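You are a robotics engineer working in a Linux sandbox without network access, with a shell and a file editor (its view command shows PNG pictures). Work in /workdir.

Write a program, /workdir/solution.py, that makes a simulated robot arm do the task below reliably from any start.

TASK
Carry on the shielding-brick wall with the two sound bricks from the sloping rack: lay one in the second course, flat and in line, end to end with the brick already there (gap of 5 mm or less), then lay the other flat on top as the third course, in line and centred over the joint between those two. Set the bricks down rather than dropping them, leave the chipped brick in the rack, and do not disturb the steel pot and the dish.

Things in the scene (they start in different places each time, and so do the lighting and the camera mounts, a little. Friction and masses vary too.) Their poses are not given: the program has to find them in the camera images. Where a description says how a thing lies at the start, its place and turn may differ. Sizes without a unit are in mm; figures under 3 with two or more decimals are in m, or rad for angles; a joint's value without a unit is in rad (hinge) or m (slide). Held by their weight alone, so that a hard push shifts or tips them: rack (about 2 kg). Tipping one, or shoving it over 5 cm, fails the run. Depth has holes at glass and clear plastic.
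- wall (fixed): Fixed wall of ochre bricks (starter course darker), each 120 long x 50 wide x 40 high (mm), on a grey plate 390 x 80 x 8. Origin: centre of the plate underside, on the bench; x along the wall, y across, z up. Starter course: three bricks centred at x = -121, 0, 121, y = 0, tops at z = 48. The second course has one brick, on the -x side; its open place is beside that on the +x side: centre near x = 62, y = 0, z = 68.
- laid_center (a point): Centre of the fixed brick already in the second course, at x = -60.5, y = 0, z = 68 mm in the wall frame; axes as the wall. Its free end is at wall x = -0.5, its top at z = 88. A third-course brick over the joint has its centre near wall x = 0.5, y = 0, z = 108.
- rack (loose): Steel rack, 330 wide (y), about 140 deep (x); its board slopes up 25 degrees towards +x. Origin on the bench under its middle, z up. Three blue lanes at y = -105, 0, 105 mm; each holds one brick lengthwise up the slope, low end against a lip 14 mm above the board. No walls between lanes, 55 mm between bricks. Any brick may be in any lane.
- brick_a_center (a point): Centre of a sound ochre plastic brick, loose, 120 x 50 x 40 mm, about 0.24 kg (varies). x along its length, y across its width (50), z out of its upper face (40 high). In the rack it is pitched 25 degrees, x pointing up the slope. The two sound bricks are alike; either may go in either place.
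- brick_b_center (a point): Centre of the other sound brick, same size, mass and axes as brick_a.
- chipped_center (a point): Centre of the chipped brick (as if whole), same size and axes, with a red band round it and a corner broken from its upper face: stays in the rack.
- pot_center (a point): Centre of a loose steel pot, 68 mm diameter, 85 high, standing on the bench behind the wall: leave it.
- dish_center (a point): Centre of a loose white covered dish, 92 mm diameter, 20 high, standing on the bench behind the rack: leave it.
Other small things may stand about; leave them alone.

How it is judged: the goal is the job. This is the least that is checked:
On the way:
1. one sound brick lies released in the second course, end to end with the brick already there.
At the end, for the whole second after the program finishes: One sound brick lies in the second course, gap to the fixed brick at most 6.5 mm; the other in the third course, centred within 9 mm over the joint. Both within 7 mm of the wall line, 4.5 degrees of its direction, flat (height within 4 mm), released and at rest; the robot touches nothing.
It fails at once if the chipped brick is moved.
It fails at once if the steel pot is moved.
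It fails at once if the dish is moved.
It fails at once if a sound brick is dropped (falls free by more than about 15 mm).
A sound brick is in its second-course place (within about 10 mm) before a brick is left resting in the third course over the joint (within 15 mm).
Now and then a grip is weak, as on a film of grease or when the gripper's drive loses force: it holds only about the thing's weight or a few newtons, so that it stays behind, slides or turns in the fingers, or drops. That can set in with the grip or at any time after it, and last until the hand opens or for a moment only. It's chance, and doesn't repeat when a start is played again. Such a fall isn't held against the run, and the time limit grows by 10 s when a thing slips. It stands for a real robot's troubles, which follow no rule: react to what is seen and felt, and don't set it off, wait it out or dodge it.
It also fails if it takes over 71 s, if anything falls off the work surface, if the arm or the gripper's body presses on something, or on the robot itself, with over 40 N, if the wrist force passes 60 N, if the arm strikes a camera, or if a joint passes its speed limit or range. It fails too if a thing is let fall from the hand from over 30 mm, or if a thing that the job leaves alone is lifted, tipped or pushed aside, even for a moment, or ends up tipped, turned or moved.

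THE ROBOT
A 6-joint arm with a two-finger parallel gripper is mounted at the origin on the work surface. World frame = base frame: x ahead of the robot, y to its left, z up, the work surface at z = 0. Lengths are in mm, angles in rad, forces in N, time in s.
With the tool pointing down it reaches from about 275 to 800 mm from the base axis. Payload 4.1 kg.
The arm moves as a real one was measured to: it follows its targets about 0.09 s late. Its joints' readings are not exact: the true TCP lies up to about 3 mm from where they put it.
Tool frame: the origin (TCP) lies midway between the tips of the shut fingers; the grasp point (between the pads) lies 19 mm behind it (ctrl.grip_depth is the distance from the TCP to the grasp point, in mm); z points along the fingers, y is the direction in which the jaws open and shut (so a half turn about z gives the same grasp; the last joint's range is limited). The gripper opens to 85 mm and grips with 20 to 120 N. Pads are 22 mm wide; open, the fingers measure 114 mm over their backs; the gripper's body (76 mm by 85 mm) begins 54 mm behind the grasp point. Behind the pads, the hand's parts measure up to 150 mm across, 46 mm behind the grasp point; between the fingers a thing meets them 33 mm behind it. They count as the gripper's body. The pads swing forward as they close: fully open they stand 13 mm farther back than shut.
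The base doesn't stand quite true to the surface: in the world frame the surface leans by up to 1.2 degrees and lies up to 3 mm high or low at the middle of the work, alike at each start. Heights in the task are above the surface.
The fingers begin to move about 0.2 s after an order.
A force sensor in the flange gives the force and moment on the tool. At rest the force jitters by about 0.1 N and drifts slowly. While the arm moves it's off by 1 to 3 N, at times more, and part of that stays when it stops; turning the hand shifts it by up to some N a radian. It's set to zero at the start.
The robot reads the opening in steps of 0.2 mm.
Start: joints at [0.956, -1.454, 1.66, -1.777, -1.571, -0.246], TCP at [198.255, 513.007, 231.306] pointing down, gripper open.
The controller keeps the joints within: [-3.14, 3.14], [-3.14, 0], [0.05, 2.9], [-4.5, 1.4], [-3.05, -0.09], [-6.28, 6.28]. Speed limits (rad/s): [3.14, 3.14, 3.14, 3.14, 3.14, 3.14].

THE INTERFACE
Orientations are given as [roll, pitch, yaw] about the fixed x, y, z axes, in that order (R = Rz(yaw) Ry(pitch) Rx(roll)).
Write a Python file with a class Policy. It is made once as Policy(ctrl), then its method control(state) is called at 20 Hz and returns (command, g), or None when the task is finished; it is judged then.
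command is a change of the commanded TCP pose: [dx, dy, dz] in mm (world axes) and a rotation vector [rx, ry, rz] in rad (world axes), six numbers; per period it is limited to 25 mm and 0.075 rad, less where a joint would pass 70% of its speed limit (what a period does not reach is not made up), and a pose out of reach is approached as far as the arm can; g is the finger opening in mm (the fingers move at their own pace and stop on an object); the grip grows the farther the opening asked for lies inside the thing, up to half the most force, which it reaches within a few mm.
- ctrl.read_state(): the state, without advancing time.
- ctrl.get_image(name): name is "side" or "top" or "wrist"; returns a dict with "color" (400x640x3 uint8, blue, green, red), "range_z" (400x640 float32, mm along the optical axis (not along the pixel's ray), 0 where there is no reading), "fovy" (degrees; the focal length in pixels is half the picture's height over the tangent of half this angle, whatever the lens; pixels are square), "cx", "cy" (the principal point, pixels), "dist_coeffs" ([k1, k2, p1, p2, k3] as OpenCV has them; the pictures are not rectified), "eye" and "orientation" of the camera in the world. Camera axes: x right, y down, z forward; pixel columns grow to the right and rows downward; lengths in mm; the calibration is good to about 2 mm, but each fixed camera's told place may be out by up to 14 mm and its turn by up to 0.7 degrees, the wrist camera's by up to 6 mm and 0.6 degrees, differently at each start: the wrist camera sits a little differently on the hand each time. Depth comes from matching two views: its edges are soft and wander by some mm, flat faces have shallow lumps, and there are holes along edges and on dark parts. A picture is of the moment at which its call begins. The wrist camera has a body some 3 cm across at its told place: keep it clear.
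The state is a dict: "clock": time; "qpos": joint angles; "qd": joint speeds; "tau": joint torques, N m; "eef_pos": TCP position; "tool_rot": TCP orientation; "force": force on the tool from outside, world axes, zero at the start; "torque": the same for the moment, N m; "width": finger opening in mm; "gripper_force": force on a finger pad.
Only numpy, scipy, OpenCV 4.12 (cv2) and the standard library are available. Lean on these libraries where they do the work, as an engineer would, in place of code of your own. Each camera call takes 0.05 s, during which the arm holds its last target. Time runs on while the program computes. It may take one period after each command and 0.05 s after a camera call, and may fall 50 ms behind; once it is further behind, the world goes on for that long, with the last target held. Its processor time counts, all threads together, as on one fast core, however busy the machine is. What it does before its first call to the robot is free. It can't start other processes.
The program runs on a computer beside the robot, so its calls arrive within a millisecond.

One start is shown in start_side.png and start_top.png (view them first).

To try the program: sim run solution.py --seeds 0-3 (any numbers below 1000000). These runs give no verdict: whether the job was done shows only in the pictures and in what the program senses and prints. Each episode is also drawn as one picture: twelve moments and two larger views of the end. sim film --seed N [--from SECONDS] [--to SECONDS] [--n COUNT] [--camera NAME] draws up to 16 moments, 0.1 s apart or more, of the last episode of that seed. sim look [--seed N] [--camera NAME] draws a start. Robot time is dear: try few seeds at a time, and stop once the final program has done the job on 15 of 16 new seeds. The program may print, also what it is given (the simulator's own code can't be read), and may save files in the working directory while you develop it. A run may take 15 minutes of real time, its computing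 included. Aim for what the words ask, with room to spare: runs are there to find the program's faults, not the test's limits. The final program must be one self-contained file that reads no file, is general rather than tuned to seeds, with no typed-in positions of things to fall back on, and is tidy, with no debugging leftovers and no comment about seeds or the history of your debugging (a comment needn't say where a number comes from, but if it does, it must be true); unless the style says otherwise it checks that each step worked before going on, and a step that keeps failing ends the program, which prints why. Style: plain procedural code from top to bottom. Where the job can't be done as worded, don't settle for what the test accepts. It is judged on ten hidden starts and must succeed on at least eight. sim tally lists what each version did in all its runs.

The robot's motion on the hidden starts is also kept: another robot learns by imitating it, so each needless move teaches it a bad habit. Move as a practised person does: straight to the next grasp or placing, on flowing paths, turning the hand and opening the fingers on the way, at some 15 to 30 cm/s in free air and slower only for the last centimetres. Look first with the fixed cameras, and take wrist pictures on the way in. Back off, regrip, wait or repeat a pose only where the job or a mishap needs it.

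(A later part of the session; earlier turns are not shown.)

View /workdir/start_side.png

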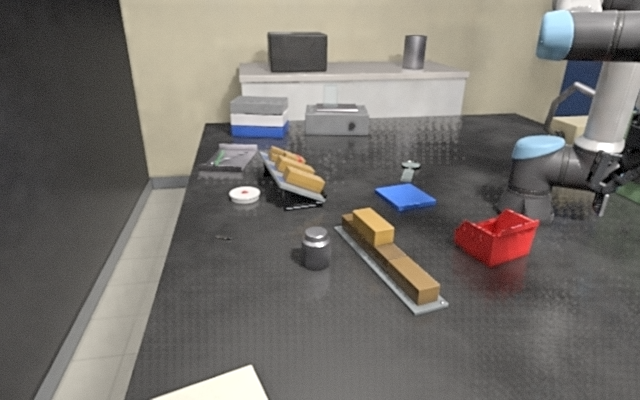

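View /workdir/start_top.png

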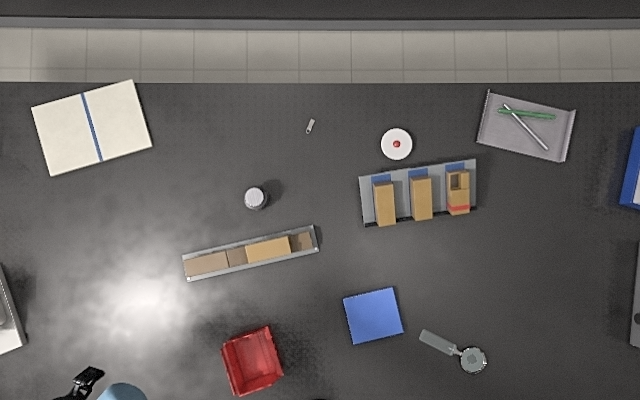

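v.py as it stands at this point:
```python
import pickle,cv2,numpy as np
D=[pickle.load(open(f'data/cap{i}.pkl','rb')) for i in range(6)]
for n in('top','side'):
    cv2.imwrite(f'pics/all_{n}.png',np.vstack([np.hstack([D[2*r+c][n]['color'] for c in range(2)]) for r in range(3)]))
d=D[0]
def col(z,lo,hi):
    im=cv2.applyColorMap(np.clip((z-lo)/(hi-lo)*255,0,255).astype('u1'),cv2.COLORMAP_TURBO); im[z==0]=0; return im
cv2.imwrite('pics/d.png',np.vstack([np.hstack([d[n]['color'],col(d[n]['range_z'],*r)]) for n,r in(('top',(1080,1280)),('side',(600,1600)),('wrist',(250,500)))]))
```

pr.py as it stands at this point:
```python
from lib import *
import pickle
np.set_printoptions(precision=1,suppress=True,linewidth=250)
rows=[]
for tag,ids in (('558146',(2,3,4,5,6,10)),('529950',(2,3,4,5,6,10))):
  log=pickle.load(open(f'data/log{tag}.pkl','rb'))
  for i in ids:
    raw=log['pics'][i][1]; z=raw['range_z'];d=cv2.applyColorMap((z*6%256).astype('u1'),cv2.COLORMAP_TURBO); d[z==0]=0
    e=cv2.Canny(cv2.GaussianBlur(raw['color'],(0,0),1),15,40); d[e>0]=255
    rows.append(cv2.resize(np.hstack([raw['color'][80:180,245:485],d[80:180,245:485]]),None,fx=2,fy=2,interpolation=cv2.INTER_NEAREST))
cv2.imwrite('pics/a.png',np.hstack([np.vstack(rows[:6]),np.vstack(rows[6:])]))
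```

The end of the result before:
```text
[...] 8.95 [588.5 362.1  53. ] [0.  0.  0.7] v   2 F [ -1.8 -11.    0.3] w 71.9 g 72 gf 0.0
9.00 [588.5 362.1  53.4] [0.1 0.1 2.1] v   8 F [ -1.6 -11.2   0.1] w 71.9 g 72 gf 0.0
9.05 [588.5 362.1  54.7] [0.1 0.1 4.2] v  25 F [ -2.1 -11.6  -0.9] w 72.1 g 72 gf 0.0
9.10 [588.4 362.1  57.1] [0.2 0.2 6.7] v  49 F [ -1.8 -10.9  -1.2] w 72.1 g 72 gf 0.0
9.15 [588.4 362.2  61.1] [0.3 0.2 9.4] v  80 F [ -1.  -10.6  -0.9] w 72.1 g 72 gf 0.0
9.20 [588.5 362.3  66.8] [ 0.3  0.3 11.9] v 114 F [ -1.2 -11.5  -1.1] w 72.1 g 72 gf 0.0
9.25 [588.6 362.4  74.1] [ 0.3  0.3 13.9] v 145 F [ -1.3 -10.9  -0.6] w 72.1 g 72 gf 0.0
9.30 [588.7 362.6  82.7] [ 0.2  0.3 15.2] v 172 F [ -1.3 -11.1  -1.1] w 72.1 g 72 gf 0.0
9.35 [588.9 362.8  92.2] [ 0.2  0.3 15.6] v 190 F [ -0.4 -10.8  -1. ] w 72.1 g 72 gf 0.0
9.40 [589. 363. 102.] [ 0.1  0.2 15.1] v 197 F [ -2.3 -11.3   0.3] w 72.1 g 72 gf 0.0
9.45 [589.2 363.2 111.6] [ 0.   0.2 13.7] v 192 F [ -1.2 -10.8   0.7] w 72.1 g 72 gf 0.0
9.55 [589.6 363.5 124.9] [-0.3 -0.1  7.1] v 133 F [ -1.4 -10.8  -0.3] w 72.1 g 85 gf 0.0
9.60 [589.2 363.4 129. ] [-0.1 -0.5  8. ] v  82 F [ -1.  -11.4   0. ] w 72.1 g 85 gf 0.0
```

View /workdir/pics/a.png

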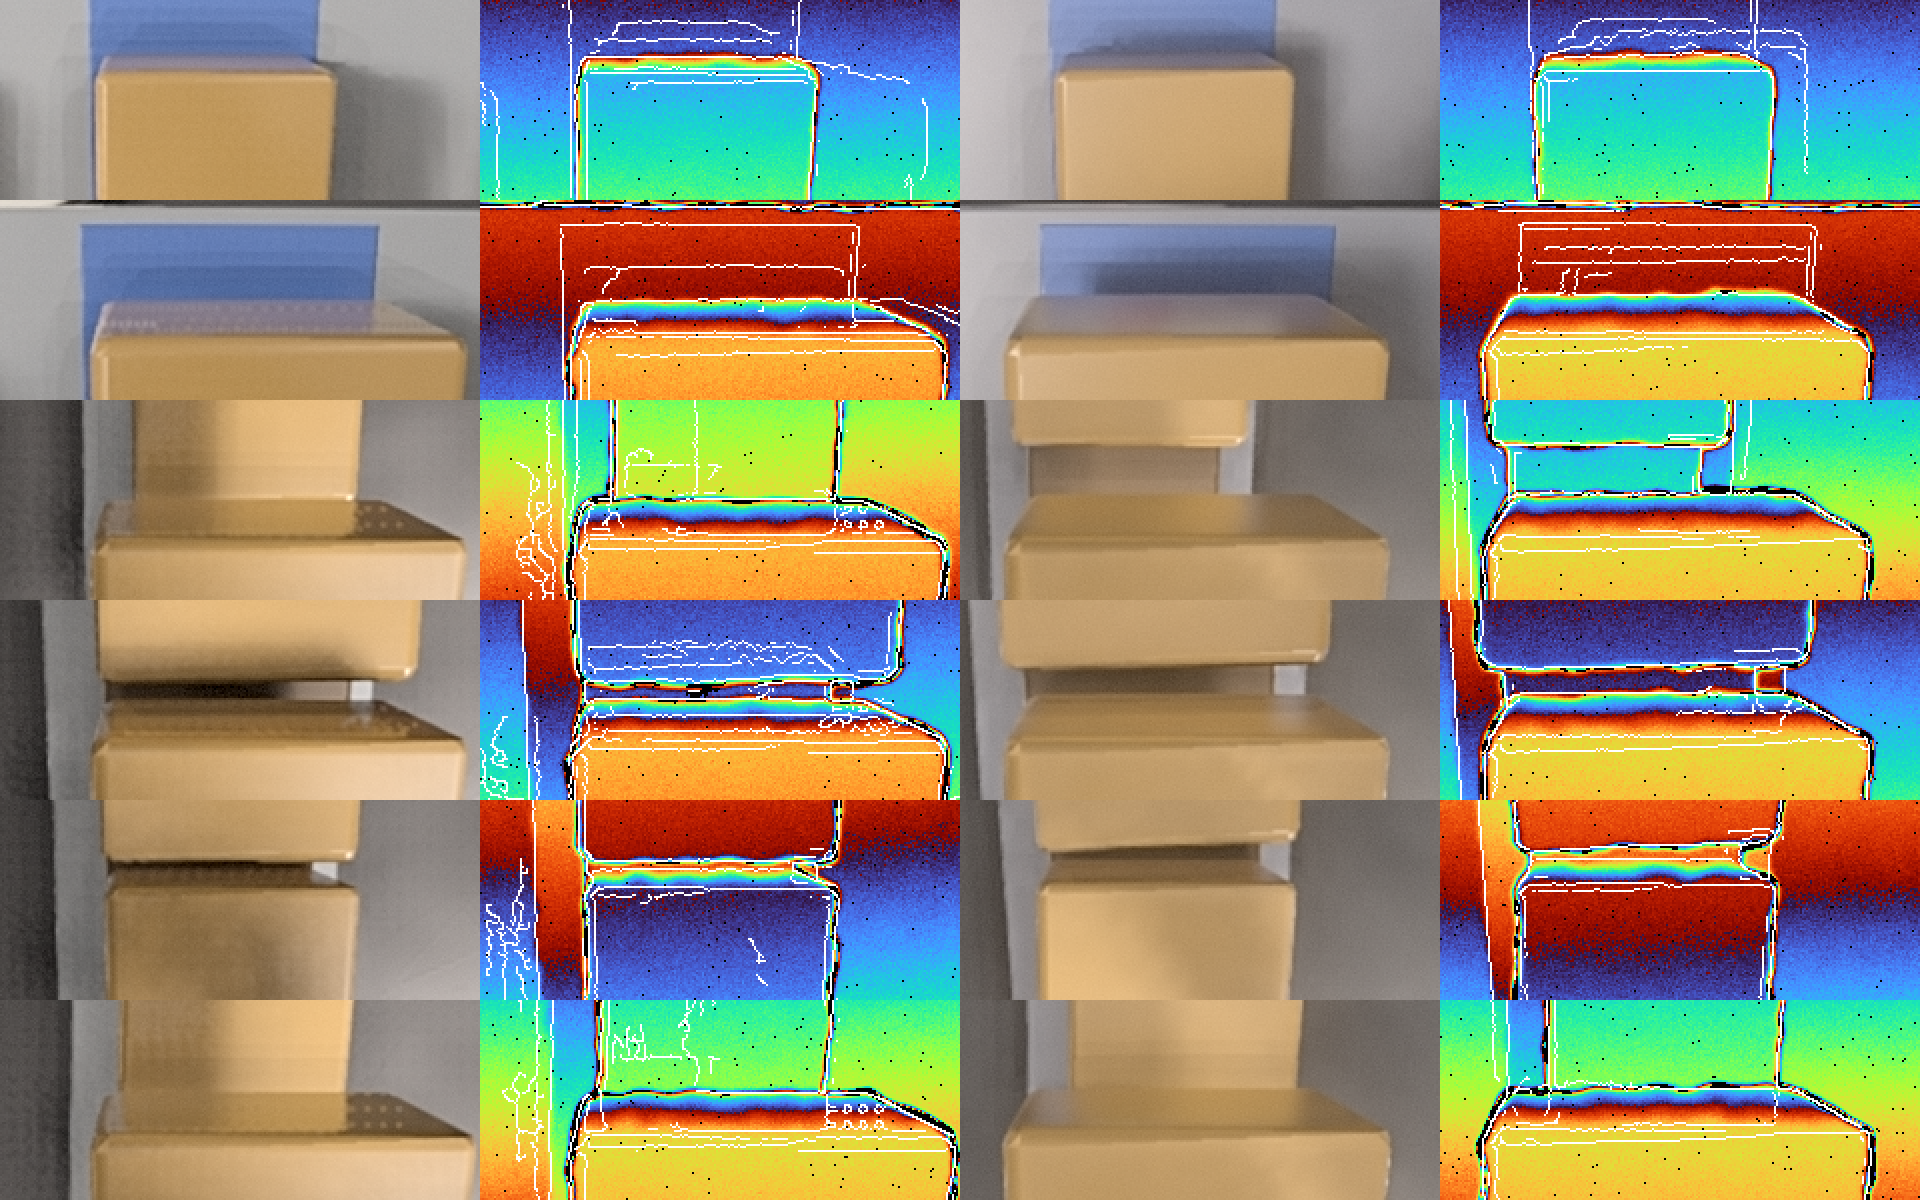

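```bash
cd /workdir; cat > solution.py <<'E'
"""Lay the two sound bricks from the rack on the shielding wall.

The top camera finds the wall and the rack.  Wrist pictures taken on the way in refine the
brick to be picked, the fixed brick and the way the brick sits in the hand; as the last two are
seen by the same camera, its mounting error cancels.  Bricks are set down by touch.

Poses are 4x4 matrices, in mm.  A brick's pose is that of its upper face (a "face"): origin in
the middle of the face, x along the brick, z out of it.  The moving steps are generators that
yield one command per control period.
"""
from collections import deque
from types import SimpleNamespace

import cv2
import numpy as np
from numpy.linalg import inv, norm
from scipy.optimize import least_squares
from scipy.spatial.transform import Rotation

LENGTH, WIDTH, HEIGHT = 120.0, 50.0, 40.0
STARTER_LENGTH, STARTER_TOP = 362.0, 48.0
FIXED_X = -60.5                  # centre of the fixed brick along the wall
RACK_SLOPE = np.radians(25)
RACK_LANES = (-105.0, 0.0, 105.0)
RACK_FACE_Z = 88.0               # height of the middle of a racked brick's upper face
WORK_LOW, WORK_HIGH = np.array([200.0, -640.0]), np.array([880.0, 640.0])   # bench searched
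CELL = 8.0                       # grid of the bench's height map
REACH = (290.0, 790.0)

GAP = 2.0                        # joint aimed for in the second course
SINK = 14.0                      # grasp point below the upper face
WIDE_OPEN = 85.0
SQUEEZE = 15.0                   # opening asked for, inside the brick
HOVER_Z = 145.0                  # empty hand's TCP clears everything at this height
CARRY_Z = 180.0                  # height of a carried brick's upper face
ROLL = np.radians(50)            # well past the tipping point of a brick on its side

PERIOD = 0.05
SPEED, TURN_RATE, RAMP = 280.0, 1.1, 0.5     # mm/s, rad/s, s
CREEP = 12.0                     # mm/s while feeling for the seat
TOUCH, BUMP = 4.5, 16.0          # N
ATTEMPTS = 6                     # per brick


class Mishap(Exception):
    """A step went wrong and is worth another try."""


class GiveUp(Exception):
    """The job cannot go on."""


# ---------------------------------------------------------------- poses

def pose(position=(0, 0, 0), rotvec=(0, 0, 0)):
    T = np.eye(4)
    T[:3, :3] = Rotation.from_rotvec(rotvec).as_matrix()
    T[:3, 3] = position
    return T


def pose_rpy(position, rpy):
    return pose(position, Rotation.from_euler("xyz", rpy).as_rotvec())


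def tilt_to(normal):
    """Rotation vector that takes z to the normal by the shortest way."""
    return Rotation.align_vectors([normal], [(0, 0, 1)])[0].as_rotvec()


def shifted(T, vector):
    return pose(vector) @ T


def to_world(T, points):
    return points @ T[:3, :3].T + T[:3, 3]


def to_local(T, points):
    return (points - T[:3, 3]) @ T[:3, :3]


def change(a, b):
    """Shift and rotation vector, in world axes, from pose a to pose b."""
    return np.r_[b[:3, 3] - a[:3, 3], Rotation.from_matrix(b[:3, :3] @ a[:3, :3].T).as_rotvec()]


def changed(T, delta):
    moved = pose(T[:3, 3] + delta[:3], delta[3:])
    moved[:3, :3] = moved[:3, :3] @ T[:3, :3]
    return moved


def within(a, b, mm, degrees):
    """Whether pose b lies within the given bounds of pose a, along and about a's axes."""
    delta = np.abs(change(np.eye(4), inv(a) @ b))
    return bool(np.all(delta[:3] <= mm) and np.all(delta[3:] <= np.radians(degrees)))


def heading(face, direction):
    """The same face, turned end for end if that points its x nearer the direction."""
    return face if face[:3, 0] @ direction >= 0 else face @ pose(rotvec=(0, 0, np.pi))


def in_box(face, points, size, margin):
    """Which points lie in the box of this size under the face."""
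    inside = np.abs(to_local(face, points) + (0, 0, size[2] / 2)) < np.divide(size, 2) + margin
    return np.all(inside, axis=-1)


# ---------------------------------------------------------------- pictures

def look(arm, camera):
    """Take a picture; it carries its pixel rays and the camera's and the tool's pose."""
    arm.state = arm.ctrl.read_state()
    raw = arm.ctrl.get_image(camera)
    rows, cols = raw["range_z"].shape
    focal = rows / 2 / np.tan(np.radians(raw["fovy"]) / 2)
    K = np.array([[focal, 0, raw["cx"]], [0, focal, raw["cy"]], [0, 0, 1]])
    if camera not in arm.rays:
        pixels = np.dstack(np.meshgrid(np.arange(cols), np.arange(rows))).astype(np.float32)
        rays = cv2.undistortPoints(pixels.reshape(-1, 1, 2), K, raw["dist_coeffs"])
        arm.rays[camera] = np.dstack([rays.reshape(rows, cols, 2), np.ones((rows, cols))])
    return SimpleNamespace(color=raw["color"], depth=raw["range_z"], K=K, dist=raw["dist_coeffs"],
                           rays=arm.rays[camera], eye=pose_rpy(raw["eye"], raw["orientation"]),
                           tool=tool_pose(arm))


def cloud(pic, step):
    """World points of every step-th pixel, as an image; NaN where there is no depth."""
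    depth = pic.depth[::step, ::step, None]
    return to_world(pic.eye, pic.rays[::step, ::step] * np.where(depth > 0, depth, np.nan))


def is_red(colors):
    b, g, r = np.moveaxis(colors.astype(float), -1, 0)
    return np.minimum(r - g, r + b - 2 * g) > 25


def is_ochre(colors):
    b, g, r = np.moveaxis(colors.astype(float), -1, 0)
    return (r - b > 0.14 * r) & ~is_red(colors)


# ---------------------------------------------------------------- survey with the top camera

def fit_bench(points):
    """Pose of the bench surface in the middle of the work area."""
    middle = (WORK_LOW + WORK_HIGH) / 2
    A = np.c_[points[:, :2] - middle, np.ones(len(points))]
    plane = np.array([0, 0, np.median(points[:, 2])])
    for band in (20, 10, 5, 4):
        near = np.abs(A @ plane - points[:, 2]) < band
        plane = np.linalg.lstsq(A[near], points[near, 2], rcond=None)[0]
    return pose((*middle, plane[2]), (plane[1], -plane[0], 0))


def height_map(points):
    """Mean height per cell (NaN where nothing was seen) and the x, y of each cell."""
    low = points[:, :2].min(axis=0)
    index = np.rint((points[:, :2] - low) / CELL).astype(int)
    shape = index.max(axis=0) + 1
    cells = np.ravel_multi_index(index.T, shape)
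    counts = np.bincount(cells, minlength=shape.prod())
    heights = np.bincount(cells, points[:, 2], shape.prod()) / np.where(counts, counts, np.nan)
    return heights.reshape(shape), low + CELL * np.dstack(np.indices(shape))


def slab(x, y, length, width):
    """1 inside a rectangle and 0 outside, with edges as soft as the top camera's."""
    return (np.clip(0.5 + (length / 2 - np.abs(x)) / 12, 0, 1)
            * np.clip(0.5 + (width / 2 - np.abs(y)) / 12, 0, 1))


def wall_heights(x, y):
    return (STARTER_TOP * slab(x, y, STARTER_LENGTH, WIDTH)
            + HEIGHT * slab(x - FIXED_X, y, LENGTH, WIDTH))


def rack_heights(x, y):
    """The full rack from above; the origin is under the middle brick's face."""
    brick = HEIGHT / np.cos(RACK_SLOPE)
    board = (RACK_FACE_Z - brick + x * np.tan(RACK_SLOPE)) * slab(x - 20, y, 148, 330)
    return board + brick * sum(slab(x - 4, y - lane, 117, WIDTH) for lane in RACK_LANES)


def find_shape(name, model, half_size, points, heights, grid):
    """Pose on the bench at which a height model fits best: grid search, then least squares."""
    radius = int(max(half_size) / CELL) + 1
    padded = np.pad(np.nan_to_num(heights), radius).astype(np.float32)
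    gx, gy = CELL * (np.indices((2 * radius + 1,) * 2) - radius)
    matches = []
    for yaw in np.radians(np.arange(-180, 180, 8)):
        x, y = gx * np.cos(yaw) + gy * np.sin(yaw), gy * np.cos(yaw) - gx * np.sin(yaw)
        mask = np.float32((np.abs(x) < half_size[0]) & (np.abs(y) < half_size[1]))
        cost = cv2.matchTemplate(padded, np.float32(model(x, y)), cv2.TM_SQDIFF, mask=mask)
        least, _, (col, row), _ = cv2.minMaxLoc(cost)
        matches.append((least / mask.sum(), *grid[row, col], yaw))
    start = min(matches)[1:]

    def placed(q):
        return pose((q[0], q[1], 0), (0, 0, q[2]))

    def misfit(q):
        x, y, z = to_local(placed(q), near).T
        return model(x, y) - z

    near = points[np.all(np.abs(to_local(placed(start), points)[:, :2]) < half_size, axis=1)]
    fit = least_squares(misfit, start, loss="soft_l1", f_scale=5, x_scale=(1, 1, 0.01), max_nfev=15)
    if np.mean(np.abs(fit.fun)) > 11:
        raise GiveUp(f"the {name} is not to be seen")
    return placed(fit.x)


def survey(pic):
    """Find the bench, the fixed brick, the bricks in the rack and the bench's free patches."""
    points = cloud(pic, 1)
    keep = np.all((points[..., :2] > WORK_LOW) & (points[..., :2] < WORK_HIGH), axis=-1)
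    keep &= points[..., 2] < CARRY_Z
    bench = fit_bench(points[keep][::7])
    points = to_local(bench, points[keep])
    heights, grid = height_map(points)
    wall = find_shape("wall", wall_heights, (200, 50), points, heights, grid)
    rack = find_shape("rack", rack_heights, (100, 175), points, heights, grid)

    faces = [rack @ pose((0, lane, RACK_FACE_Z), (0, -RACK_SLOPE, 0)) for lane in RACK_LANES]
    red_points = points[is_red(pic.color[keep])]
    reds = [in_box(face, red_points, (LENGTH, WIDTH, 10), 10).sum() for face in faces]
    order = np.argsort(reds)
    if reds[order[2]] < 2 * reds[order[1]] + 10:
        raise GiveUp("cannot tell which brick has the red band")

    room = CELL * cv2.distanceTransform(np.pad(np.uint8(heights < 6), 1), cv2.DIST_L2, 5)[1:-1, 1:-1]
    # The robot knows the bench's height better than the top camera does.
    top_error = np.array([0, 0, bench[2, 3]])
    bench = shifted(bench, -top_error)
    return SimpleNamespace(
        bench=bench, up=bench[:3, 2], top_error=top_error, grid=grid, room=room, laid=[],
        # x of the fixed brick's face points away from the open place, as the camera side
        # of the hand will, so that the camera looks down into the joint.
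        fixed=bench @ wall @ pose((FIXED_X, 0, STARTER_TOP + HEIGHT), (0, 0, np.pi)),
        chipped=bench @ faces[order[2]], sound=[bench @ faces[i] for i in order[:2]])


def correct_survey(site, error):
    """Take the top camera's error, found at one brick, out of the rest of the survey."""
    site.top_error = site.top_error + error
    site.fixed, site.chipped = shifted(site.fixed, -error), shifted(site.chipped, -error)
    site.sound = [shifted(face, -error) for face in site.sound]


def height_of(site, T):
    return to_local(site.bench, T[:3, 3])[2]


# ---------------------------------------------------------------- bricks in wrist pictures

def largest_plane(points, max_tilt):
    """Points and normal of the best supported plane that faces up, or None (RANSAC)."""
    if len(points) < 30:
        return None
    a, b, c = points[np.random.default_rng(0).integers(len(points), size=(3, 150))]
    normals = np.cross(b - a, c - a)
    normals *= np.sign(normals[:, 2:]) / (norm(normals, axis=1, keepdims=True) + 1e-9)
    distances = points[::1 + len(points) // 800] @ normals.T - np.sum(a * normals, axis=1)
    votes = np.sum(np.abs(distances) < 1.5, axis=0) * (normals[:, 2] > np.cos(max_tilt))
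    if votes.max() < 20:
        return None
    centre, normal = a[votes.argmax()], normals[votes.argmax()]
    for _ in range(3):
        on = points[np.abs((points - centre) @ normal) < 1.5]
        centre, normal = on.mean(axis=0), np.linalg.eigh(np.cov(on.T))[1][:, 0]
    return on, normal * np.sign(normal[2])


def drop_below(pic, face, x, y):
    """How far below the face's plane the camera sees through its points x, y; NaN if unseen."""
    seen = to_world(inv(pic.eye) @ face, np.dstack([x, y, np.zeros(x.shape)]))
    z = np.maximum(seen[..., 2], 1)
    a, b = seen[..., 0] / z, seen[..., 1] / z
    k1, k2, p1, p2, k3 = pic.dist
    r2 = a * a + b * b
    radial = 1 + r2 * (k1 + r2 * (k2 + r2 * k3))
    u = pic.K[0, 0] * (a * radial + 2 * p1 * a * b + p2 * (r2 + 2 * a * a)) + pic.K[0, 2]
    v = pic.K[1, 1] * (b * radial + 2 * p2 * a * b + p1 * (r2 + 2 * b * b)) + pic.K[1, 2]
    depth = cv2.remap(pic.depth, np.float32(u), np.float32(v), cv2.INTER_NEAREST)
    eye_height = to_local(face, pic.eye[:3, 3])[2]
    return np.where((depth > 0) & (r2 < 1.5), (depth / z - 1) * eye_height, np.nan)


def edge_offsets(pic, face, width):
    """Walk outwards across the face's outline to where the depth falls away.

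    Returns each edge point's offset from the outline and its derivatives by x, y and yaw.
    """
    fall = 6.0
    half = (LENGTH / 2, width / 2)
    eye = to_local(face, pic.eye[:3, 3])
    steps = np.arange(-7, 7.1, 0.25)
    offsets, derivatives = [], []
    for axis, side in ((0, 1), (0, -1), (1, 1), (1, -1)):
        stations = np.arange(4 - half[1 - axis], half[1 - axis] - 3, 2.0)
        across, along = np.meshgrid(side * (half[axis] + steps), stations)
        drop = drop_below(pic, face, *((along, across) if axis else (across, along)))
        fallen = np.maximum.accumulate(drop > fall, axis=1)
        on_face = ~fallen & np.isfinite(drop)
        first_off, last_on = fallen.argmax(axis=1), (on_face * np.arange(len(steps))).max(axis=1)
        hidden = np.any(on_face & (drop < -4), axis=1)
        good = fallen[:, -1] & (np.abs(drop[:, 0]) < 3) & ~hidden & (first_off - last_on < 12)
        # Where the side of the brick is in view, the depth falls away only some way down it.
        parallax = fall * max(side * eye[axis] - half[axis], 0) / eye[2]
        offsets.append(side * ((steps[first_off] + steps[last_on])[good] / 2 - parallax))
        rows = np.zeros((good.sum(), 3))
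        rows[:, axis], rows[:, 2] = 1, stations[good] * (1 if axis else -1)
        derivatives.append(rows)
    return np.concatenate(offsets), np.vstack(derivatives)


def fit_face(pic, guess, reach, width=WIDTH, max_tilt=0.25):
    """Measure the brick face that lies within reach (x, y, z) of the guess, or return None."""
    half = np.array([LENGTH / 2, width / 2, 0]) + reach
    points = to_local(guess, cloud(pic, 4))
    plane = largest_plane(points[np.all(np.abs(points) < half, axis=-1)], max_tilt)
    if plane is None:
        return None
    on, normal = plane
    face = guess @ pose((0, 0, on.mean(axis=0) @ normal / normal[2]), tilt_to(normal))

    # Slide the rectangle to where it covers most of the plane and least of what lies lower.
    drop = drop_below(pic, face, *np.mgrid[-half[0]:half[0] + 1, -half[1]:half[1] + 1])
    votes = np.float32(np.abs(drop) < 4) - (drop > 8)
    rectangle = np.ones((int(LENGTH) + 1, int(width) + 1), np.float32)
    x, y = np.mgrid[-reach[0]:reach[0] + 1, -reach[1]:reach[1] + 1]
    best = np.argmax(cv2.matchTemplate(votes, rectangle, cv2.TM_CCORR) - 4 * np.hypot(x, y))
    face = face @ pose((x.flat[best], y.flat[best], 0))

    # Fit it to the edges; the guessed yaw counts for much only when little of the face is seen.
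    turned, yaw_weight = 0.0, 80.0
    for _ in range(2):
        offsets, A = edge_offsets(pic, face, width)
        q = np.zeros(3)
        for scale in (4, 2, 1, 1):
            weights = 1 / np.hypot(1, (A @ q - offsets) / scale)
            q = np.linalg.lstsq(np.vstack([A * weights[:, None], (0, 0, yaw_weight)]),
                                np.r_[offsets * weights, -yaw_weight * turned], rcond=None)[0]
        face = face @ pose((q[0], q[1], 0), (0, 0, q[2]))
        turned += q[2]
    agree = np.abs(A @ q - offsets) < 2
    on_ends, on_sides = A[agree, :2].sum(axis=0)
    return face if on_ends >= 6 and on_sides >= 10 and agree.mean() > 0.7 else None


def stray_blobs(pic, site, step, margin):
    """Clouds of ochre points that no known brick accounts for, largest first."""
    points = cloud(pic, step)
    heights = to_local(site.bench, points)[..., 2]
    stray = is_ochre(pic.color[::step, ::step]) & (heights > 14) & (heights < CARRY_Z)
    starter = site.fixed @ pose((FIXED_X, 0, -HEIGHT))
    stray &= ~in_box(starter, points, (STARTER_LENGTH, WIDTH, STARTER_TOP), margin)
    for face in [site.fixed, site.chipped] + site.sound + site.laid:
        stray &= ~in_box(face, points, (LENGTH, WIDTH, HEIGHT), margin)
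    count, labels = cv2.connectedComponents(np.uint8(stray))
    areas = np.bincount(labels[stray], (pic.depth[::step, ::step][stray] * step / pic.K[0, 0]) ** 2, count)
    return [points[labels == i] for i in np.argsort(-areas) if areas[i] > 1000]


def brick_in_blob(pic, blob):
    """The upper face of the brick in a cloud of points and that face's width, or None."""
    plane = largest_plane(blob, np.radians(48))
    if plane is None:
        return None
    on, normal = plane
    frame = pose(on.mean(axis=0), tilt_to(normal))
    centre, sides, angle = cv2.minAreaRect(np.float32(to_local(frame, on)[:, :2]))
    if not (85 < max(sides) < 135 and 30 < min(sides) < 60):
        return None
    guess = frame @ pose((*centre, 0), (0, 0, np.radians(angle + 90 * (sides[1] > sides[0]))))
    for width in sorted((WIDTH, HEIGHT), key=lambda w: abs(w - min(sides))):
        face = fit_face(pic, guess, (20, 8, 10), width)
        if face is not None:
            return face, width
    return None


# ---------------------------------------------------------------- motion
# The commanded pose is a sum of smooth strokes.  A stroke begun before the last one has ended
# rounds the corner between them, and a correction is just one more stroke.

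def tool_pose(arm):
    return pose_rpy(arm.state["eef_pos"], arm.state["tool_rot"])


def progress(time, duration):
    """Share of a stroke done after this time: steady speed between raised-cosine ramps."""
    ramp = min(RAMP, duration / 2)

    def run_up(t):
        t = max(t, 0)
        return t - ramp / 2 if t > ramp else t / 2 - ramp / (2 * np.pi) * np.sin(np.pi * t / ramp)

    return (run_up(time) - run_up(time - duration + ramp)) / (duration - ramp)


def glide(arm, target, at_least=0.3):
    """Add a stroke that brings the tool to the target; returns the time at which it ends."""
    delta = change(arm.goal, target)
    cruise = max(norm(delta[:3]) / SPEED, norm(delta[3:]) / TURN_RATE)
    duration = max(cruise + RAMP if cruise > RAMP else 2 * np.sqrt(cruise * RAMP), at_least)
    arm.strokes.append((arm.time, duration, delta))
    arm.goal = target
    return arm.time + duration


def stop_at(arm, where):
    arm.base = arm.goal = where
    arm.strokes = []


def tick(arm):
    """Send one period's command."""
    arm.time += PERIOD
    while arm.strokes and arm.time >= arm.strokes[0][0] + arm.strokes[0][1]:
        arm.base = changed(arm.base, arm.strokes.pop(0)[2])
    target = arm.base
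    for start, duration, delta in arm.strokes:
        target = changed(target, delta * progress(arm.time - start, duration))
    command = change(arm.sent, target)
    command /= max(1, norm(command[:3]) / 24, norm(command[3:]) / 0.072)
    arm.sent = changed(arm.sent, command)
    arm.forces.append(arm.state["force"])
    yield command, arm.opening


def watched_tick(arm):
    """Send one command; stop if the brick has left the hand or the hand has met something."""
    yield from tick(arm)
    if arm.held is not None and arm.state["width"] < arm.opening + SQUEEZE - 5:
        arm.held = None
        stop_at(arm, arm.sent)
        raise Mishap("the brick slipped out of the fingers")
    if norm(arm.state["force"] - arm.forces[0]) > BUMP:
        stop_at(arm, tool_pose(arm))
        raise Mishap("the hand met something")


def run_until(arm, time, step=watched_tick):
    while arm.time < time - 1e-6:
        yield from step(arm)


def move_fingers(arm, opening, done, timeout):
    """Order an opening and wait until done(state); returns whether that came about."""
    arm.opening = opening
    deadline = arm.time + timeout
    while not done(arm.state) and arm.time < deadline:
        yield from watched_tick(arm)
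    return done(arm.state)


def lower_to_touch(arm, site, seat, margin, duration):
    """Bring the tool to just above the seat, then creep down until the brick is borne."""
    free = np.mean(list(arm.forces)[-3:], axis=0) @ site.up
    end = glide(arm, shifted(seat, margin * site.up), duration)
    while arm.state["force"] @ site.up - free < TOUCH:
        if (arm.sent - seat)[:3, 3] @ site.up < -margin - 2:
            break
        if arm.time >= end - 0.25:
            glide(arm, shifted(arm.goal, -CREEP * PERIOD * site.up), 0.2)
        yield from watched_tick(arm)
    stop_at(arm, tool_pose(arm))


def release(arm, clearance):
    """Open the fingers by the clearance and wait until they are off the brick."""
    width, arm.held = arm.state["width"], None
    if not (yield from move_fingers(arm, width + clearance, lambda s: s["width"] > width + 4, 2.0)):
        raise GiveUp("the fingers do not open")


# ---------------------------------------------------------------- picking

def plan_grasp(arm, face, width=WIDTH, along=0.0, sink=SINK, opening=WIDE_OPEN):
    """A brick to be picked; 'tool' is the pose of the tool relative to its face."""
    tool = pose((along, -arm.sight, -sink - arm.ctrl.grip_depth), (np.pi, 0, 0))
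    return SimpleNamespace(face=face, width=width, tool=tool, opening=opening)


def plan_clear_grasp(arm, site, pic, face, width):
    """The most central, deep and open grasp on a stray brick that leaves room for the hand."""
    points = cloud(pic, 2)
    points = points[to_local(site.bench, points)[..., 2] < HOVER_Z]
    points = points[~in_box(face, points, (LENGTH, width, WIDTH + HEIGHT - width), 4)]
    points = points[norm(points - face[:3, 3], axis=1) < 150]
    options = []
    for sink in (SINK, 3.0) if width == WIDTH else (1.0,):
        for along in (0.0, 15.0, -12.0, 30.0):
            for opening in (width + 30, width + 12):
                brick = plan_grasp(arm, face, width, along, sink, opening)
                x, y, z = to_local(face @ brick.tool, points).T
                fingers = (np.abs(x) < 14) & (np.abs(y) < opening / 2 + 16) & (z < 0)
                links = (np.abs(x) < 22) & (np.abs(y) < opening / 2 + 35) & (z < -52)
                body = (np.abs(x) < 42) & (np.abs(y) < 46) & (z < -70)
                options.append((max(np.sum(fingers | links | body), 5), brick))
    in_the_way, brick = min(options, key=lambda option: option[0])
    if in_the_way > 120:
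        raise GiveUp("there is no room for the fingers round the stray brick")
    return brick


def above_brick(site, brick):
    """The grasp, drawn back along the fingers to a height that clears everything."""
    grasp = brick.face @ brick.tool
    back = (HOVER_Z - height_of(site, grasp)) / (brick.face[:3, 2] @ site.up)
    return grasp @ pose((0, 0, -np.clip(back, 80, 150)))


def approach(arm, site, brick):
    """Travel to above the brick, measuring it on the way in."""
    end = glide(arm, above_brick(site, brick))
    yield from run_until(arm, min(arm.time + 0.3, end - 0.45))
    arm.opening = brick.opening
    for moment in (end - 0.45, end + 0.1):
        yield from run_until(arm, moment)
        face = fit_face(look(arm, "wrist"), brick.face, (28, 28, 22), brick.width)
        if face is not None:
            brick.face = face
            end = max(end, glide(arm, above_brick(site, brick), 0.45))
            yield from run_until(arm, end - 0.3)
            return
    raise Mishap("the brick is not where it was seen")


def measure_hold(arm, pic, width=WIDTH):
    """Update the held brick's pose in the hand; returns whether it has kept its place."""
    face = fit_face(pic, pic.tool @ arm.held, (24, 8, 30), width, max_tilt=0.85)
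    if face is None:
        raise Mishap("the brick is not to be seen in the hand")
    before, arm.held = arm.held, inv(pic.tool) @ face
    return within(before, arm.held, (6, 10, 6), 6)


def pick(arm, site, brick):
    """Grip the brick from above and start lifting it."""
    grasp = brick.face @ brick.tool
    end = glide(arm, grasp, 0.95)
    yield from run_until(arm, end - 0.3)

    def gripped(state):
        return state["gripper_force"] > 20 and abs(state["width"] - brick.width) < 4

    for _ in range(3):
        if (yield from move_fingers(arm, brick.width - SQUEEZE, gripped, 1.0)):
            break
        if abs(arm.state["width"] - brick.width) > 4:
            raise Mishap("the fingers did not close on the brick")
        print("the grip is weak: gripping again")
        yield from release(arm, 10)
    else:
        raise Mishap("the grip stays weak")
    arm.held = inv(brick.tool)

    rise = max(CARRY_Z - height_of(site, brick.face), 50)
    end = glide(arm, shifted(grasp, rise * site.up), 0.85)
    yield from run_until(arm, end - 0.45)
    if not measure_hold(arm, look(arm, "wrist"), brick.width):
        stop_at(arm, arm.sent)
        yield from lower_to_touch(arm, site, brick.face @ pose((2, 0, 0)) @ inv(arm.held), 3, 0.7)
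        yield from release(arm, 14)
        raise Mishap("the brick slid in the fingers and was put back")
    # The jaws centre the brick, so any offset seen across them is the camera's own.
    arm.sight = -arm.held[1, 3]


# ---------------------------------------------------------------- laying

def place_of(site):
    """Where the next brick's face belongs: beside the fixed brick, then over the joint."""
    if not site.laid:
        return site.fixed @ pose((-LENGTH - GAP, 0, 0))
    return site.fixed @ pose((to_local(site.fixed, site.laid[0][:3, 3])[0] / 2, 0, HEIGHT))


def is_in_place(site, face, slack=0.0):
    place = place_of(site)
    bounds = np.array([4.0 if site.laid else 2.2, 3.5, 2.3]) + slack
    return within(place, heading(face, place[:3, 0]), bounds, (2.5, 2.0, 2.5 + slack))


def measure_fixed(site, pic, reach):
    """Update the fixed brick's pose from its free end; returns whether that was in view."""
    face = fit_face(pic, site.fixed, reach)
    if face is not None:
        site.fixed = face
    return face is not None


def lay(arm, site):
    """Carry the held brick to its place and set it down there."""
    beside_fixed = not site.laid
    step_up = HEIGHT if beside_fixed else 0.0       # the fixed brick's top above the seat

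    def over(height, back):
        return place_of(site) @ pose((-back * beside_fixed, 0, height)) @ inv(arm.held)

    end = glide(arm, over(step_up + 50, 10))
    yield from run_until(arm, end - 0.45)
    glide(arm, over(step_up + 28, 10), 0.7)
    yield from run_until(arm, end - 0.1)

    # If the fixed brick's end is not in view, look from a little to either side of it.
    for next_back in (28, -8, 10, 10):
        pic = look(arm, "wrist")
        steady = measure_hold(arm, pic)
        if steady and (not beside_fixed or measure_fixed(site, pic, (24, 24, 18))):
            break
        end = glide(arm, over(step_up + 40, next_back if steady else 10), 0.5)
        yield from run_until(arm, end + 0.05)
    else:
        raise Mishap("no steady view of the brick and the wall")

    end = glide(arm, over(step_up + 28, 6), 0.35)
    yield from run_until(arm, end - 0.35)
    end = glide(arm, over(12, 4), 0.8 if beside_fixed else 0.5)
    yield from run_until(arm, end - 0.25)
    pic = look(arm, "wrist")
    if not measure_hold(arm, pic):
        raise Mishap("the brick moved in the fingers")
    if beside_fixed:
        measure_fixed(site, pic, (6, 6, 6))
    yield from lower_to_touch(arm, site, over(0, 0), 2.5, 0.5)

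    pic = look(arm, "wrist")
    measure_hold(arm, pic)
    if not is_in_place(site, pic.tool @ arm.held):
        raise Mishap("the brick is not seated in its place")
    yield from release(arm, 20)


def leave_brick(arm, site):
    """Rise from the laid brick, checking it on the way; returns its face."""
    end = glide(arm, shifted(arm.goal, 95 * site.up), 0.9)
    yield from run_until(arm, end - 0.3)
    face = fit_face(look(arm, "wrist"), place_of(site), (12, 12, 12))
    if face is None or not is_in_place(site, face, slack=0.7):
        raise Mishap("the brick does not lie in its place")
    return face


# ---------------------------------------------------------------- after a mishap

def back_off(arm, site):
    """Rise clear of the trouble, opening the hand if it is empty."""
    stop_at(arm, arm.base if not arm.strokes else arm.sent)
    if arm.held is None:
        arm.opening = max(arm.state["width"], WIDTH + 14)
    clear = 190 if arm.held is None else HOVER_Z
    end = glide(arm, shifted(arm.goal, max(clear - height_of(site, arm.goal), 10) * site.up), 0.6)
    yield from run_until(arm, end + 0.15, tick)
    arm.sent = tool_pose(arm)
    stop_at(arm, arm.sent)


def search(arm, site):
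    """Find the stray brick, from here, from higher up, or with the top camera's help."""
    spot, looked_from_above = arm.goal[:3, 3], False
    for _ in range(4):
        pic = look(arm, "wrist")
        blobs = stray_blobs(pic, site, 2, 9)
        for blob in blobs:
            found = brick_in_blob(pic, blob)
            if found is not None:
                return pic, heading(found[0], pic.tool[:3, 0]), found[1]
        if looked_from_above and not blobs:
            yield from run_until(arm, glide(arm, arm.home))
            pic = look(arm, "top")
            pic.eye = shifted(pic.eye, -site.top_error)
            blobs = stray_blobs(pic, site, 1, 18)
            if not blobs:
                break
        if blobs:
            spot = blobs[0].mean(axis=0)
        radius = norm(spot[:2])
        x, y = spot[:2] * np.clip(radius, 340, 740) / radius
        yaw = np.arctan2(arm.goal[1, 0], arm.goal[0, 0])
        arm.opening, looked_from_above = WIDE_OPEN, True
        yield from run_until(arm, glide(arm, pose_rpy((x, y, 270), (np.pi, 0, yaw))))
    raise GiveUp("the brick is not to be found lying on a long face")


def turn_flat(arm, site):
    """Tip a brick gripped lying on its side onto its broad face, on a free patch of bench."""
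    patches = to_world(site.bench, np.dstack([site.grid, 0 * site.room]))
    radius = norm(patches[..., :2], axis=-1)
    room = np.where((radius > 400) & (radius < 700), np.minimum(site.room, 130), 0)
    best = np.argmax(room - 0.02 * norm(patches - arm.goal[:3, 3], axis=-1))
    if room.flat[best] < 100:
        raise GiveUp("there is no free patch of bench to turn the brick on")
    x, y, _ = patches.reshape(-1, 3)[best]
    patch = site.bench @ pose((*site.grid.reshape(-1, 2)[best], 0), (0, 0, np.arctan2(y, x)))
    edge = heading(patch, arm.goal[:3, 0]) @ pose((0, 55, 0))
    seat = edge @ pose(rotvec=(ROLL, 0, 0)) @ pose((0, HEIGHT / 2, WIDTH)) @ inv(arm.held)

    end = glide(arm, shifted(seat, (CARRY_Z - WIDTH) * site.up))
    yield from run_until(arm, end - 0.3)
    end = glide(arm, shifted(seat, 25 * site.up))
    yield from run_until(arm, end - 0.15)
    yield from lower_to_touch(arm, site, seat, 12, 0.5)
    yield from release(arm, 16)
    end = glide(arm, arm.goal @ pose((0, 0, -50)), 0.9)
    yield from run_until(arm, end - 0.3)
    end = glide(arm, shifted(arm.goal, 90 * site.up))
    yield from run_until(arm, end - 0.4)
    return plan_grasp(arm, edge @ pose((0, -WIDTH / 2, HEIGHT)))


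# ---------------------------------------------------------------- the job

def lay_next_brick(arm, site):
    """Take the next sound brick to its place, whatever befalls it on the way; returns its face."""
    surveyed = site.sound.pop(0)
    brick = plan_grasp(arm, surveyed)
    for _ in range(ATTEMPTS):
        try:
            if brick is None:
                pic, face, width = yield from search(arm, site)
                if width == WIDTH and is_in_place(site, face):
                    return face
                if not REACH[0] < norm(face[:2, 3]) < REACH[1]:
                    raise GiveUp("the brick lies out of reach")
                brick = plan_clear_grasp(arm, site, pic, face, width)
            if arm.held is None:
                first_look = brick.face is surveyed and not site.laid
                yield from approach(arm, site, brick)
                if first_look:
                    correct_survey(site, (surveyed - brick.face)[:3, 3])
                yield from pick(arm, site, brick)
            if brick.width != WIDTH:
                brick = yield from turn_flat(arm, site)
                continue
            yield from lay(arm, site)
            return (yield from leave_brick(arm, site))
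        except Mishap as mishap:
            print(f"at {arm.state['clock']:.1f} s: {mishap}")
            yield from back_off(arm, site)
            if arm.held is None:
                brick = None
    raise GiveUp(f"the brick was not laid in {ATTEMPTS} attempts")


def job(arm):
    try:
        site = survey(look(arm, "top"))
        # Of the two orders, take the one with the shorter way to go.
        site.sound.sort(key=lambda face: norm((face - arm.home)[:3, 3]) - norm((face - site.fixed)[:3, 3]))
        for course in ("second", "third"):
            site.laid.append((yield from lay_next_brick(arm, site)))
            print(f"the {course} course is laid")
        yield from run_until(arm, arm.time + 0.3, tick)
    except GiveUp as reason:
        print(f"stopped: {reason}")


class Policy:
    def __init__(self, ctrl):
        cv2.setNumThreads(1)
        arm = SimpleNamespace(
            ctrl=ctrl, state=ctrl.read_state(), rays={}, time=0.0, opening=WIDE_OPEN,
            forces=deque(maxlen=10),    # the last half second's, to tell contact from drift
            held=None,                  # the held brick's face in the tool frame
            sight=0.0)                  # how far the wrist camera sees off, across the jaws
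        arm.home = arm.sent = tool_pose(arm)
        stop_at(arm, arm.home)
        self.arm, self.steps = arm, job(arm)

    def control(self, state):
        self.arm.state = state
        return next(self.steps, None)
E
cat > off.py <<'E'
# offline replay of logged pictures through solution.py
import sys,pickle,time
from solution import *
import solution
np.set_printoptions(precision=1,suppress=True,linewidth=200)
RAYS={}
def mk(name,raw,st=None):
    st=st or dict(eef_pos=np.zeros(3),tool_rot=np.zeros(3))
    return look(SimpleNamespace(rays=RAYS,ctrl=SimpleNamespace(read_state=lambda:st,get_image=lambda n:raw)),name)
def rel(a,b):
    if b is None: return None
    d=change(np.eye(4),inv(a)@b); d[3:]=np.degrees(d[3:]); return d
if __name__=='__main__':
    for i in range(6):
        t=time.process_time(); s=survey(mk('top',pickle.load(open(f'data/cap{i}.pkl','rb'))['top'])); print(s.fixed[:3,3],s.chipped[:3,3],s.room.max(),time.process_time()-t)
    for tag in ('558146','529950'):
        log=pickle.load(open(f'data/log{tag}.pkl','rb'))
        for i,a,k,r,_ in log['fits']:
            pic=mk(*log['pics'][i]); t=time.process_time(); f=fit_face(pic,a[0],a[1],max_tilt=a[2] if len(a)>2 else .25); t=time.process_time()-t
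            o,A=edge_offsets(pic,f,50) if f is not None else (None,None)
            print(i,a[1],rel(a[0],f),'abs',f[:3,3],'tool',rel(pic.tool@pose((0,0,-32.7),(np.pi,0,0)),f),A[:,:2].sum(0),'sd %.2f t %.3f'%(o.std(),t))
E
OPENBLAS_NUM_THREADS=1 python3 off.py
```

```text
[ 488.8 -255.4   95.5] [445.2 205.2  83.1] 163.00157 0.375499185
[ 581.9 -271.7   90.4] [442.3 362.9  85.2] 169.37677 0.30653608200000004
[593.1 237.3  83.8] [ 643.3 -116.6   89.8] 176.0 0.31745003800000005
[572.  242.2  83.5] [ 531.  -247.    92.5] 192.0 0.3418347180000001
[ 473.5 -320.5   94.4] [475.1 238.   84.1] 161.5752 0.2839038999999999
[555.1 266.   83.5] [ 615.2 -225.5   91.1] 207.97516 0.3274357769999998
1 (25, 25, 20) [-3.9 -3.7  5.5  0.1 -0.3  0.9] abs [ 508.9 -148.    94.2] tool [  3.4 -79.7 -99.8  -1.4  -2.5  -5.3] [ 37. 103.] sd 0.88 t 0.008
2 (10, 10, 10) [-0.   0.5  0.7  0.1  0.   0. ] abs [ 508.2 -148.2   94.6] tool [ -0.2   0.6 -72.8   0.2   0.    0. ] [ 44. 113.] sd 0.83 t 0.007
3 (12, 8, 25) [-1.5 -1.9 -1.9  0.4  1.2 -0.2] abs [ 507.8 -149.9  115.6] tool [-1.5 -1.9 -1.9  0.4  1.2 -0.2] [22. 51.] sd 1.31 t 0.007
Traceback (most recent call last):
  File "/workdir/off.py", line 21, in <module>
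    print(i,a[1],rel(a[0],f),'abs',f[:3,3],'tool',rel(pic.tool@pose((0,0,-32.7),(np.pi,0,0)),f),A[:,:2].sum(0),'sd %.2f t %.3f'%(o.std(),t))
                                   ~^^^^^^
TypeError: 'NoneType' object is not subscriptable
```

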